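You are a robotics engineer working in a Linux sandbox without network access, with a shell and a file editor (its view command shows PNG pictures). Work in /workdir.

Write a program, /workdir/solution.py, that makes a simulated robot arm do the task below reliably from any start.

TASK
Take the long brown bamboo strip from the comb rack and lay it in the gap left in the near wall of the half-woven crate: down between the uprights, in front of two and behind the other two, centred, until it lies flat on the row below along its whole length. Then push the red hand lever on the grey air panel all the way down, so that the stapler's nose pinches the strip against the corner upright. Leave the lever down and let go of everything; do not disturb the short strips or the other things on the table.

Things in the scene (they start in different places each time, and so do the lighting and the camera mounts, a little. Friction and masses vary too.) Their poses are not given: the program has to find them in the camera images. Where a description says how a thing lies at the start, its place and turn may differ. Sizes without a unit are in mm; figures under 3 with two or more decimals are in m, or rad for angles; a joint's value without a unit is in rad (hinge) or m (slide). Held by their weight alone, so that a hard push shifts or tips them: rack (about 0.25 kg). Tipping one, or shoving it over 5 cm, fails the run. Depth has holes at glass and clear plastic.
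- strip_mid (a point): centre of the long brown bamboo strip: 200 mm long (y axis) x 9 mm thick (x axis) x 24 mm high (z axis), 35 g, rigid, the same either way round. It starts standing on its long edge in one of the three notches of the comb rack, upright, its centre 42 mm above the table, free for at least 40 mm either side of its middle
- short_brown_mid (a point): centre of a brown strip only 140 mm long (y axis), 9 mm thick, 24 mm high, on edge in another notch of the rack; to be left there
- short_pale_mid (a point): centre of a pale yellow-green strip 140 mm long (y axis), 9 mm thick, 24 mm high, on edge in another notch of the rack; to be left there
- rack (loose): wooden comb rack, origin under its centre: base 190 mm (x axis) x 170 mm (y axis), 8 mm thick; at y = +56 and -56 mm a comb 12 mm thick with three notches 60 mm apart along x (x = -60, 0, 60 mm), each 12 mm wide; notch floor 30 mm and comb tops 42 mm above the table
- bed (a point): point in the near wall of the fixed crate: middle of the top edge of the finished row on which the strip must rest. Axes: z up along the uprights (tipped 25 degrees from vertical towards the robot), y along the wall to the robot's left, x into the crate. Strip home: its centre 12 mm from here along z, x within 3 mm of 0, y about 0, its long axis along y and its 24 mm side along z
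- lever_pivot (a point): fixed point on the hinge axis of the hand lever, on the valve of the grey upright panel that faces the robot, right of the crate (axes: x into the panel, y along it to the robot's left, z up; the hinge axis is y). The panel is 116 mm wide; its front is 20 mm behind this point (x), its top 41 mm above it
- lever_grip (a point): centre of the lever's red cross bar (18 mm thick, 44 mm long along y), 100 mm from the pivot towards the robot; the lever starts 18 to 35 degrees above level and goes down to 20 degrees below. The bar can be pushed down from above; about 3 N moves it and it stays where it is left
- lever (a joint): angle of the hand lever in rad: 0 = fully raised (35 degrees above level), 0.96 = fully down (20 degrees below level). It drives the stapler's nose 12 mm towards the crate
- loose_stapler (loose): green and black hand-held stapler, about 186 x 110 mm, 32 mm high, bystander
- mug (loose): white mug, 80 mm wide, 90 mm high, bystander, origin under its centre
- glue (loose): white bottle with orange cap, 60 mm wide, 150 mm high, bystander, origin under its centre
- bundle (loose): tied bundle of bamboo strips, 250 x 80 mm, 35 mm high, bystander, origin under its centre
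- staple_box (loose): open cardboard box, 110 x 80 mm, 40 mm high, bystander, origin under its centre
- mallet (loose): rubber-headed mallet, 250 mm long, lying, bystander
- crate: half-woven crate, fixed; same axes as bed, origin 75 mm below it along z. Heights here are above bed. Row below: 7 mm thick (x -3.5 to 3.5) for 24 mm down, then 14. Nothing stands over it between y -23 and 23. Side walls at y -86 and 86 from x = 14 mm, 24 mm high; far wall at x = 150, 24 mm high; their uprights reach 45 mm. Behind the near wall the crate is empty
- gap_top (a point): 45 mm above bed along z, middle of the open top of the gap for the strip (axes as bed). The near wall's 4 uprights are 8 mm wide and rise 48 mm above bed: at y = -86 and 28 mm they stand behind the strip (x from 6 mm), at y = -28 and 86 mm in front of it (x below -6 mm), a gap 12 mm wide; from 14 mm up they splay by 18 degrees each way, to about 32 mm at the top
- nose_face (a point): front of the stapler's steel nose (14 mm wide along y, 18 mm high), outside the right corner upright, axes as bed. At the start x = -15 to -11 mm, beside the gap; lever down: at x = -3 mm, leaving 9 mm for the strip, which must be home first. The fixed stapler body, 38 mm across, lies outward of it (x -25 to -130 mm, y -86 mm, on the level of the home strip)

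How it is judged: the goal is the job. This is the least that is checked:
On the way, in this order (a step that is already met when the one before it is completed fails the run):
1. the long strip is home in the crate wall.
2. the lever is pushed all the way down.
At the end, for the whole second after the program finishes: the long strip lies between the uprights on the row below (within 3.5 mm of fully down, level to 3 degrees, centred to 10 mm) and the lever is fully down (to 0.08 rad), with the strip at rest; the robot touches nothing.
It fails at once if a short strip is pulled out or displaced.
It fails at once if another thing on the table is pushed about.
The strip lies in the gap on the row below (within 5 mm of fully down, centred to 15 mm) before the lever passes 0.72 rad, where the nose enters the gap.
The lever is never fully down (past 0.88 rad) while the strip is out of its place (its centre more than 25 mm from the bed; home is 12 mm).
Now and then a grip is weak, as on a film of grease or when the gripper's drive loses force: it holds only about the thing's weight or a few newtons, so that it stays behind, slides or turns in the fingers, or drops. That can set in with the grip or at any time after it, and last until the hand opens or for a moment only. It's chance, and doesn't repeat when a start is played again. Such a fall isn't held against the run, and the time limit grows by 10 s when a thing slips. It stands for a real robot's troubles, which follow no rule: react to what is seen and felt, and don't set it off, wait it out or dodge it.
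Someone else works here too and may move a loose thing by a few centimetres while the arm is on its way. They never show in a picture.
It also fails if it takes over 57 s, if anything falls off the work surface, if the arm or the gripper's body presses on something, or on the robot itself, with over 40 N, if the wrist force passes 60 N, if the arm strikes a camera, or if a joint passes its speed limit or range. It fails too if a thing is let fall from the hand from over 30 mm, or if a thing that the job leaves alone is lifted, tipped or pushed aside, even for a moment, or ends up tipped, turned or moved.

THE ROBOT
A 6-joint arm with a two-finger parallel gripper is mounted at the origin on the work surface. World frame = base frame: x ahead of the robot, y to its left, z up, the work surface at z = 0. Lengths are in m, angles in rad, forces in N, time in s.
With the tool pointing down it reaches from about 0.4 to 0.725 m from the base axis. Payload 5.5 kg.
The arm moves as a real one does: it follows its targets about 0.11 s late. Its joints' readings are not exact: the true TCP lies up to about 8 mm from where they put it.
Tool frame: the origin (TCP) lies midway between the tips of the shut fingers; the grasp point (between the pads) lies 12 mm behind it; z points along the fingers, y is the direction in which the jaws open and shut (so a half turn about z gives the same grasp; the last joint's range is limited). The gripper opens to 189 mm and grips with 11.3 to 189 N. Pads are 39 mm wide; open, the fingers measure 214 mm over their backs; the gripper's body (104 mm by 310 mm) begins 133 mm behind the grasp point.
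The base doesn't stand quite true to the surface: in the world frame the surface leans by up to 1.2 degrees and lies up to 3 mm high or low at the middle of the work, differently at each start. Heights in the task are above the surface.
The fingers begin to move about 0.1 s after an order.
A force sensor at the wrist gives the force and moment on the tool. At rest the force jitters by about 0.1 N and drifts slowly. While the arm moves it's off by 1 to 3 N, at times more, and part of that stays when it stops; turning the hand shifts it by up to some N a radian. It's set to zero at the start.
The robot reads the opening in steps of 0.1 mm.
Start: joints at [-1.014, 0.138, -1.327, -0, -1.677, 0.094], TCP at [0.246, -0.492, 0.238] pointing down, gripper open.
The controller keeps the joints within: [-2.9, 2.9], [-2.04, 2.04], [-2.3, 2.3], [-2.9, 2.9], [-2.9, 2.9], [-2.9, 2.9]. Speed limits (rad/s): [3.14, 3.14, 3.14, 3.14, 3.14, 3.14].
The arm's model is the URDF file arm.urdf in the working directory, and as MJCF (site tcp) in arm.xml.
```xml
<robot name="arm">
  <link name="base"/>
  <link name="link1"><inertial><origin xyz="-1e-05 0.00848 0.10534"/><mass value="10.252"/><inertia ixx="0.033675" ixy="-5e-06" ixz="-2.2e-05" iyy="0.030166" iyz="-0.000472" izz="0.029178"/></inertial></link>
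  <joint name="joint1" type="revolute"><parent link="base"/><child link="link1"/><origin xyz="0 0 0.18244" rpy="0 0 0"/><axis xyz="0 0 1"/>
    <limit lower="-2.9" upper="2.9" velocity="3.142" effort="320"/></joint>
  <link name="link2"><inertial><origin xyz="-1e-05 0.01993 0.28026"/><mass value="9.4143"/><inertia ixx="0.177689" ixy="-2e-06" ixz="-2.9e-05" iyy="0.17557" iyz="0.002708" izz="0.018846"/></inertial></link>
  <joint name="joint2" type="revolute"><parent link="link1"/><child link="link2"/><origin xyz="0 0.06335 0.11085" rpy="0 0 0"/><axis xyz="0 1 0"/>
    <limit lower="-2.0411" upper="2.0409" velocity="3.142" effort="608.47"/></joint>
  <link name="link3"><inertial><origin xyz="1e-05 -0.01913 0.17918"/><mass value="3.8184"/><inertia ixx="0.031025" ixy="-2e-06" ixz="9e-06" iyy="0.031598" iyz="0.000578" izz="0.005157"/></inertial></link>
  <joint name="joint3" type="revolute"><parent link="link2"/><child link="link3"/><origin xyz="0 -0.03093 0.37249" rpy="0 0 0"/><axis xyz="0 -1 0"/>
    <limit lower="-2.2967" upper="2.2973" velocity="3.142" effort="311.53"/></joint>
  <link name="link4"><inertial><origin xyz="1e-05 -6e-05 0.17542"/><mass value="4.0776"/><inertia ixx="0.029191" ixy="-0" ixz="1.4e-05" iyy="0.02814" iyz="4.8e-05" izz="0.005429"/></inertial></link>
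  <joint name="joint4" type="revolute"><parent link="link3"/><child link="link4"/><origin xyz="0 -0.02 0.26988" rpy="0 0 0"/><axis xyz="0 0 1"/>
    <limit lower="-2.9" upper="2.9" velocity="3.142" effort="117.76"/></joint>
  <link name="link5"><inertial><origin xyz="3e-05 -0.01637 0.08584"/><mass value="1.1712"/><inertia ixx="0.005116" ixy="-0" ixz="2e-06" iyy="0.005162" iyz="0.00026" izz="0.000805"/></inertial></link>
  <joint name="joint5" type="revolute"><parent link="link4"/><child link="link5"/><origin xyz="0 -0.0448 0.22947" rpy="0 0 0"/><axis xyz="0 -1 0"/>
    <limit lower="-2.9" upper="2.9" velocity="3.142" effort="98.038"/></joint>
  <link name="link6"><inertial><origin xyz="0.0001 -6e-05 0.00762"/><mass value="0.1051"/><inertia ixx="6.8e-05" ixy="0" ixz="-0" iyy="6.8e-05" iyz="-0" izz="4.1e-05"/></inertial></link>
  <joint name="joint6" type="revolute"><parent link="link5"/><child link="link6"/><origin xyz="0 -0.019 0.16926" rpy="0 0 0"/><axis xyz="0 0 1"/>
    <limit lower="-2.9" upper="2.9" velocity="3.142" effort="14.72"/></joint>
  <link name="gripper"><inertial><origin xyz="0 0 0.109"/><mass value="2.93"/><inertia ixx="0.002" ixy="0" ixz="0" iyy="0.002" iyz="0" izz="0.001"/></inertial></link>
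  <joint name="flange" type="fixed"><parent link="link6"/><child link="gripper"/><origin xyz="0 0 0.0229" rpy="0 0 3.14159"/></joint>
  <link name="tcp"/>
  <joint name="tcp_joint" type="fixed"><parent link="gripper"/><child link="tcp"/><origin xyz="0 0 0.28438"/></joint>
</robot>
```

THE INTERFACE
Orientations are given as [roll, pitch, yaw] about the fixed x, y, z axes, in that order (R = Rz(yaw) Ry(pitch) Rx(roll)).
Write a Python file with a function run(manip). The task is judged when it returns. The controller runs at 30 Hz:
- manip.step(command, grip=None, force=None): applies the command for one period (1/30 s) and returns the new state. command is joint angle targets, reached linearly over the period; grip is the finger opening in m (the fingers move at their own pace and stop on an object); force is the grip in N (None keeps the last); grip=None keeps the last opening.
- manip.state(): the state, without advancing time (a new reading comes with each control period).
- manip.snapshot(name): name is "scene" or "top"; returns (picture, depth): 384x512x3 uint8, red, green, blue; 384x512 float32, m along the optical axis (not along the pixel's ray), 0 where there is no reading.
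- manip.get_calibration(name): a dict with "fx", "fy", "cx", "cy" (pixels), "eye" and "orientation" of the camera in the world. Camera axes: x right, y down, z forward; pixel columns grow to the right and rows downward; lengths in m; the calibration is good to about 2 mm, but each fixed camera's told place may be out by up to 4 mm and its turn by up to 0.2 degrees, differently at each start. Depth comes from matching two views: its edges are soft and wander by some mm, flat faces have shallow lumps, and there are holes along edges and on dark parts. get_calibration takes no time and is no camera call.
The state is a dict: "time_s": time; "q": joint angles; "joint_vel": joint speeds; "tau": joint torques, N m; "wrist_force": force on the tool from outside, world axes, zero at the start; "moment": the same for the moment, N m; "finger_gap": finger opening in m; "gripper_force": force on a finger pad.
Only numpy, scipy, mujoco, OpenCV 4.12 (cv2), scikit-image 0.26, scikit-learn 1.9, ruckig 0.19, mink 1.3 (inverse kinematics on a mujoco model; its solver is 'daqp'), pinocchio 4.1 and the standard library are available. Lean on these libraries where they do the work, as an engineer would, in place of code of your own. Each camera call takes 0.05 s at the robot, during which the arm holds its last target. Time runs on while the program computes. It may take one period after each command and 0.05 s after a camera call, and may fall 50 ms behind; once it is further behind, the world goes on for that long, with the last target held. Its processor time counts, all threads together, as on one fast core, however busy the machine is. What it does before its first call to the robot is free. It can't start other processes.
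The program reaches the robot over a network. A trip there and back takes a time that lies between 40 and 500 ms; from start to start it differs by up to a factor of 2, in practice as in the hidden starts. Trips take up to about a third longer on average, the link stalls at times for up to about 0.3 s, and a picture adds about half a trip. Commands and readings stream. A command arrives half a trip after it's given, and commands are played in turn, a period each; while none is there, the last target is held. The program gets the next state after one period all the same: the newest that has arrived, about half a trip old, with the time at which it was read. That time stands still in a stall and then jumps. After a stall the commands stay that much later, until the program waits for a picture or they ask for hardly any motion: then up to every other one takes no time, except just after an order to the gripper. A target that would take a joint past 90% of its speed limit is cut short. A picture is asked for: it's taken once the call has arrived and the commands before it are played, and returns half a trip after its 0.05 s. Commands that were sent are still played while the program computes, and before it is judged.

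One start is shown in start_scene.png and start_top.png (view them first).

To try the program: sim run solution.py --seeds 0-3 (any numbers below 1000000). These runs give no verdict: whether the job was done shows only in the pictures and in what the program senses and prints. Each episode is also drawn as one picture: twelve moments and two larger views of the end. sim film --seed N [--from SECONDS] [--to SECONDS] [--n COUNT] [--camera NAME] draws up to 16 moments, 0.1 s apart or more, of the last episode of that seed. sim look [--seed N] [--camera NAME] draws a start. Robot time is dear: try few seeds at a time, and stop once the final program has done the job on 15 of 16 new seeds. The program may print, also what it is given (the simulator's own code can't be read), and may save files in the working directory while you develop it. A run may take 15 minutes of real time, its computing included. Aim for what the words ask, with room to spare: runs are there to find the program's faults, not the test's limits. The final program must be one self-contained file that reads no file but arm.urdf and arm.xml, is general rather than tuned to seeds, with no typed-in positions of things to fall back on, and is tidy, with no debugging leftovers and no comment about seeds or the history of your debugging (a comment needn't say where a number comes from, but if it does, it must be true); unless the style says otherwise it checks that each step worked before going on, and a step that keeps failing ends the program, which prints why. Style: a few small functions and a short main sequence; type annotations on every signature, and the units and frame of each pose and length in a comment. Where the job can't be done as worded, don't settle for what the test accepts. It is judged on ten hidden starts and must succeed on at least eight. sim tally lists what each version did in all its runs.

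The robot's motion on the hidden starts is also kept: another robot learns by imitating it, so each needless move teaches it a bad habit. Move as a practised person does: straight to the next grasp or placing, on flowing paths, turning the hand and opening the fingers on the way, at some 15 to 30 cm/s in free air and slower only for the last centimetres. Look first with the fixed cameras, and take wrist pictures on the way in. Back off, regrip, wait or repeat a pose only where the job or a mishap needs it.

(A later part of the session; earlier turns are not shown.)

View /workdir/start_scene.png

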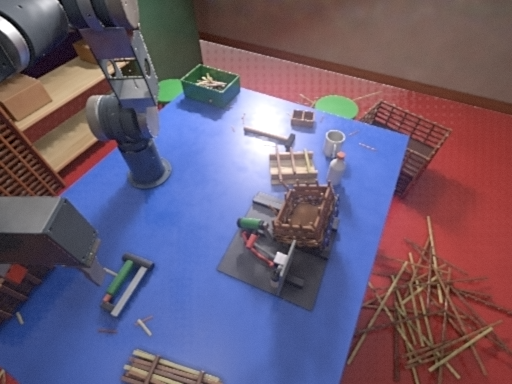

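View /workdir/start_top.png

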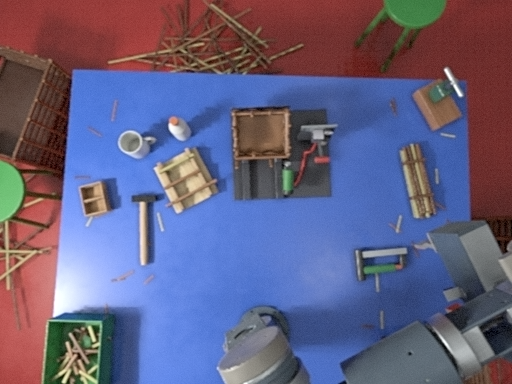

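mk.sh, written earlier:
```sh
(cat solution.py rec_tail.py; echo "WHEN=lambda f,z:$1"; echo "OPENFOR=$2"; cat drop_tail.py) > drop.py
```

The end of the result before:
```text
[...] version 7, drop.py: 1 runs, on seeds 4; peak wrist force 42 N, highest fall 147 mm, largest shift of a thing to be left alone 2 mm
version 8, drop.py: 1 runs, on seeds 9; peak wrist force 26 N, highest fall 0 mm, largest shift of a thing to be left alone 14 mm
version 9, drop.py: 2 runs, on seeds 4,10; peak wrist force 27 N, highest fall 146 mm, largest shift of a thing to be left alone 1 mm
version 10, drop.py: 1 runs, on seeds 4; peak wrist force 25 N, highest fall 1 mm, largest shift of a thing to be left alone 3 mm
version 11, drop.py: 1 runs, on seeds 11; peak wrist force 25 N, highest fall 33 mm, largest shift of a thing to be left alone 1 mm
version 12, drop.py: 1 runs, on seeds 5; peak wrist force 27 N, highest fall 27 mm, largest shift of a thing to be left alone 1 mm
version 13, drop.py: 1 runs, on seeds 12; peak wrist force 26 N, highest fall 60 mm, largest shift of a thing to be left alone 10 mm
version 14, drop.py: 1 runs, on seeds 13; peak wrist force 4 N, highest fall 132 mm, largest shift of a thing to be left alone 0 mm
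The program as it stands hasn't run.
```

View /workdir/pics/film_30_12.png

```bash
cd /workdir && cat dev.py t13.py t12.py t14.py mk.sh; ls; sim --help | head -40
```

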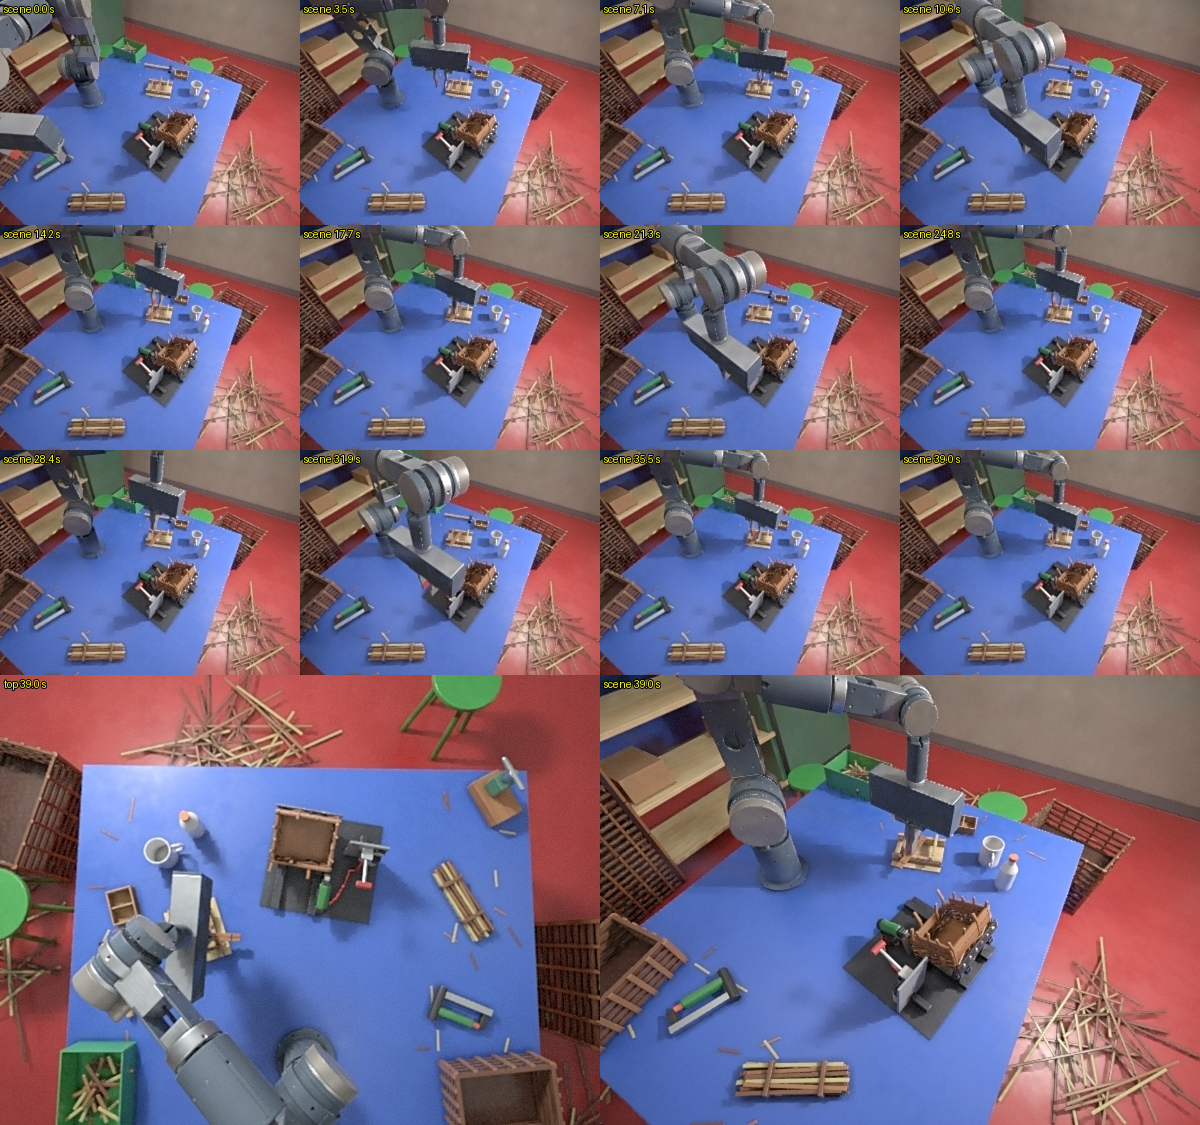

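```text
import pickle,sys,glob,os
from solution import *
import solution as S
np.set_printoptions(precision=2,suppress=True,linewidth=190)
def vec(T): return np.r_[T[:3,3]*1e3,Rotation.from_matrix(T[:3,:3]).as_euler('xyz',degrees=True)].round(2)
CF=mink.Configuration(mujoco.MjModel.from_xml_path('arm.xml'))
def fk(q): CF.update(np.array(q));return CF.get_transform_frame_to_world('tcp','site').as_matrix()
class Fake:
    def __init__(s,r,cal):s.r=r;s.cal=cal
    def snapshot(s,n):return s.r
    def get_calibration(s,n):return s.cal[n]
def loadrun(f):
    L=pickle.load(open(f,'rb'));raw=[look(Fake(s[1],L['cal']),s[0]) for s in L['shots']]
    b=find_bench(raw[:2]);bn=dict(top=b[0],scene=b[1])
    L['raw']=raw;L['b']=b;L['views']=[v._replace(pose=inv(bn[s[0]])@v.pose) for v,s in zip(raw,L['shots'])];return L
def draw(rgb,v,items,ctr,w=100,s=8):
    def px(P):
        p=apply(inv(v.pose),P);return p[...,:2]/p[...,2:]*v.lens[:2]+v.lens[2:]
    o=np.round(px(np.array(ctr))-w/2)
    im=cv2.resize(cv2.getRectSubPix(rgb,(w,w),tuple(o+(w-1)/2))[...,::-1],None,fx=s,fy=s,interpolation=cv2.INTER_CUBIC)
    for m,T in items:
        for a in (px(apply(T,m.outline(apply(inv(T),v.pose[:3,3]))[0]))-o+.5)*s-.5: cv2.circle(im,tuple(np.round(a).astype(int)),1,(0,255,255),-1)
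    return im
from dev import *
f=sys.argv[1];L=loadrun(f);V=L['views'];base=inv(L['b'][0]);errs={0:np.zeros(6)}
for k in range(2,len(V)-1,2):
    st=L['shots'][k+1][2];told=base@fk(st['q']);hm=hand_model(st['finger_gap']);T=refine(hm,told,V[k:k+2],[.01]*6)
    errs[L['shots'][k][3]]=np.r_[(T-told)[:3,3],Rotation.from_matrix(T[:3,:3]@told[:3,:3].T).as_rotvec()]
    print('look',st['time_s'],errs[L['shots'][k][3]]*1e3,'top',(refine(hm,told,V[k:k+1],[.01]*6)-told)[:3,3]*1e3,'scene',(refine(hm,told,V[k+1:k+2],[.01]*6)-told)[:3,3]*1e3,'moved',(told-base@fk(L['shots'][k][2]['q']))[:3,3]*1e3)
W=[tuple(map(float,a.split('-'))) for a in sys.argv[3:]]
for i,(q,g,f,st) in enumerate(L['steps']):
    if i in errs:e=errs[i]
    t=st['time_s']
    if any(a<t<b for a,b in W) and i%int(sys.argv[2])==0:
        c,a=nudged(base@fk(q),e),nudged(base@fk(st['q']),e);B=inv(HOME@pose(z=-.006)) if distance(a,HOME)<.1 else np.eye(4)
        print('%.2f'%t,vec(B@c)[:3].round(1),vec(B@a)[:3].round(1),((B@base)[:3,:3]@st['wrist_force']).round(1),g,round(st['finger_gap']*1e3,1),round(st['gripper_force'],1))
from dev import *
def slide(strip,views,before,mode):
    ys=np.arange(-.15,.1505,.001);line=apply(strip,np.outer(ys,[0,1,0]));score=0
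    for v,o in zip(views,before):
        side=unit(np.cross(v.rays(line),strip[:3,1]));P=line[:,None]+side[:,None]*np.array([-.002,.002,-.018,.018])[:,None]
        def wood(v):
            r,g,b=v.read(v.colour,P).T;return np.minimum(r-g,g-b+10)
        if mode==0:f=[.5,.5,-.5,-.5]@wood(v)
        if mode==1:f=[.5,.5,-.5,-.5]@(wood(v)-wood(o))
        if mode==2:f=[.5,.5,0,0]@(wood(v)-wood(o))
        if mode==3:f=[.5,.5,0,0]@wood(v)
        if mode==4:f=[.5,.5,0,0]@(wood(v).clip(-15,35))
        f[v.beyond(line)<-.04]=np.nan
        step=np.nan_to_num(np.convolve(f,np.sign(np.arange(7,-8,-1))/7,'valid'))
        score=score+step[:-200]-step[200:]
    k=score.argmax();o=score.copy();o[max(0,k-8):k+9]=-99
    return '%3d(%2d/%2d)'%(k-43,score[k],o.max())
rows=[]
def rect(L,k,T):
    v=L['views'][k];line=apply(T,np.outer(np.arange(.13,-.13,-.0004),[0,1,0]));side=unit(np.cross(v.rays(line),T[:3,1]))
    im=v.read(L['shots'][k][1][0].astype('f4'),line[None]+side[None]*np.arange(-.025,.025,.0004)[:,None,None]).clip(0,255).astype('u1')[...,::-1].copy()
    for y in(-110,-100,-90,-70,70,90,100,110): im[::3 if abs(y)==100 else 12,int((130-y)*2.5)]=0,255,255
    return im
for f in sorted(sum([glob.glob(a) for a in sys.argv[1:]],[]),key=os.path.getmtime):
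    L=loadrun(f);V=L['views'];k=3 if 'probe' in f else 4
    if len(V)<=k: continue
    told=inv(L['b'][0])@fk(L['shots'][k+1][2]['q']);T=refine(hand_model(.009),told,V[k:k+2],[.01]*6)@inv(GRASP)
    print(f[5:],*[slide(T,V[k:k+2],V,m) for m in range(5)],end=' | ');r=[rect(L,k,T),rect(L,k+1,T)]
    if len(V)>k+2: H=HOME@pose(-.002,0,.011);print(*[slide(H,V[k+2:k+3],V,m) for m in range(5)],end='');r.append(rect(L,k+2,H))
    else:r.append(r[0]*0)
    print();rows.append(np.hstack(r))
cv2.imwrite('pics/a.png',np.vstack(rows))
from dev import *
for f in sorted(glob.glob(sys.argv[1]),key=os.path.getmtime):
    L=loadrun(f);V=L['views'];a=find_rack(V[:1]);print(f,vec(inv(refine(COMBS,a,V[:1],ON_TABLE))@refine(COMBS,a,[V[-2]],ON_TABLE))[[0,1,5]])
(cat solution.py rec_tail.py; echo "WHEN=lambda f,z:$1"; echo "OPENFOR=$2"; cat drop_tail.py) > drop.py
arm.urdf
arm.xml
capture.py
data
dev.py
drop.py
drop_tail.py
handlook.py
mk.sh
per.py
pics
probe.py
probe_tail.py
rec.py
rec_tail.py
solution.py
start_scene.png
start_top.png
t1.py
t10.py
t11.py
t12.py
t13.py
t14.py
t15.py
t16.py
t17.py
t18.py
t2.py
t3.py
t4.py
t5.py
t6.py
t7.py
t8.py
t9.py
util.py
v1.py
v2.py
v3.py
v4.py
v5.py
v6.py
v7.py
v8.py
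usage: sim [-h] {run,look,film,tally} ...

positional arguments:
  {run,look,film,tally}

options:
  -h, --help            show this help message and exit
```

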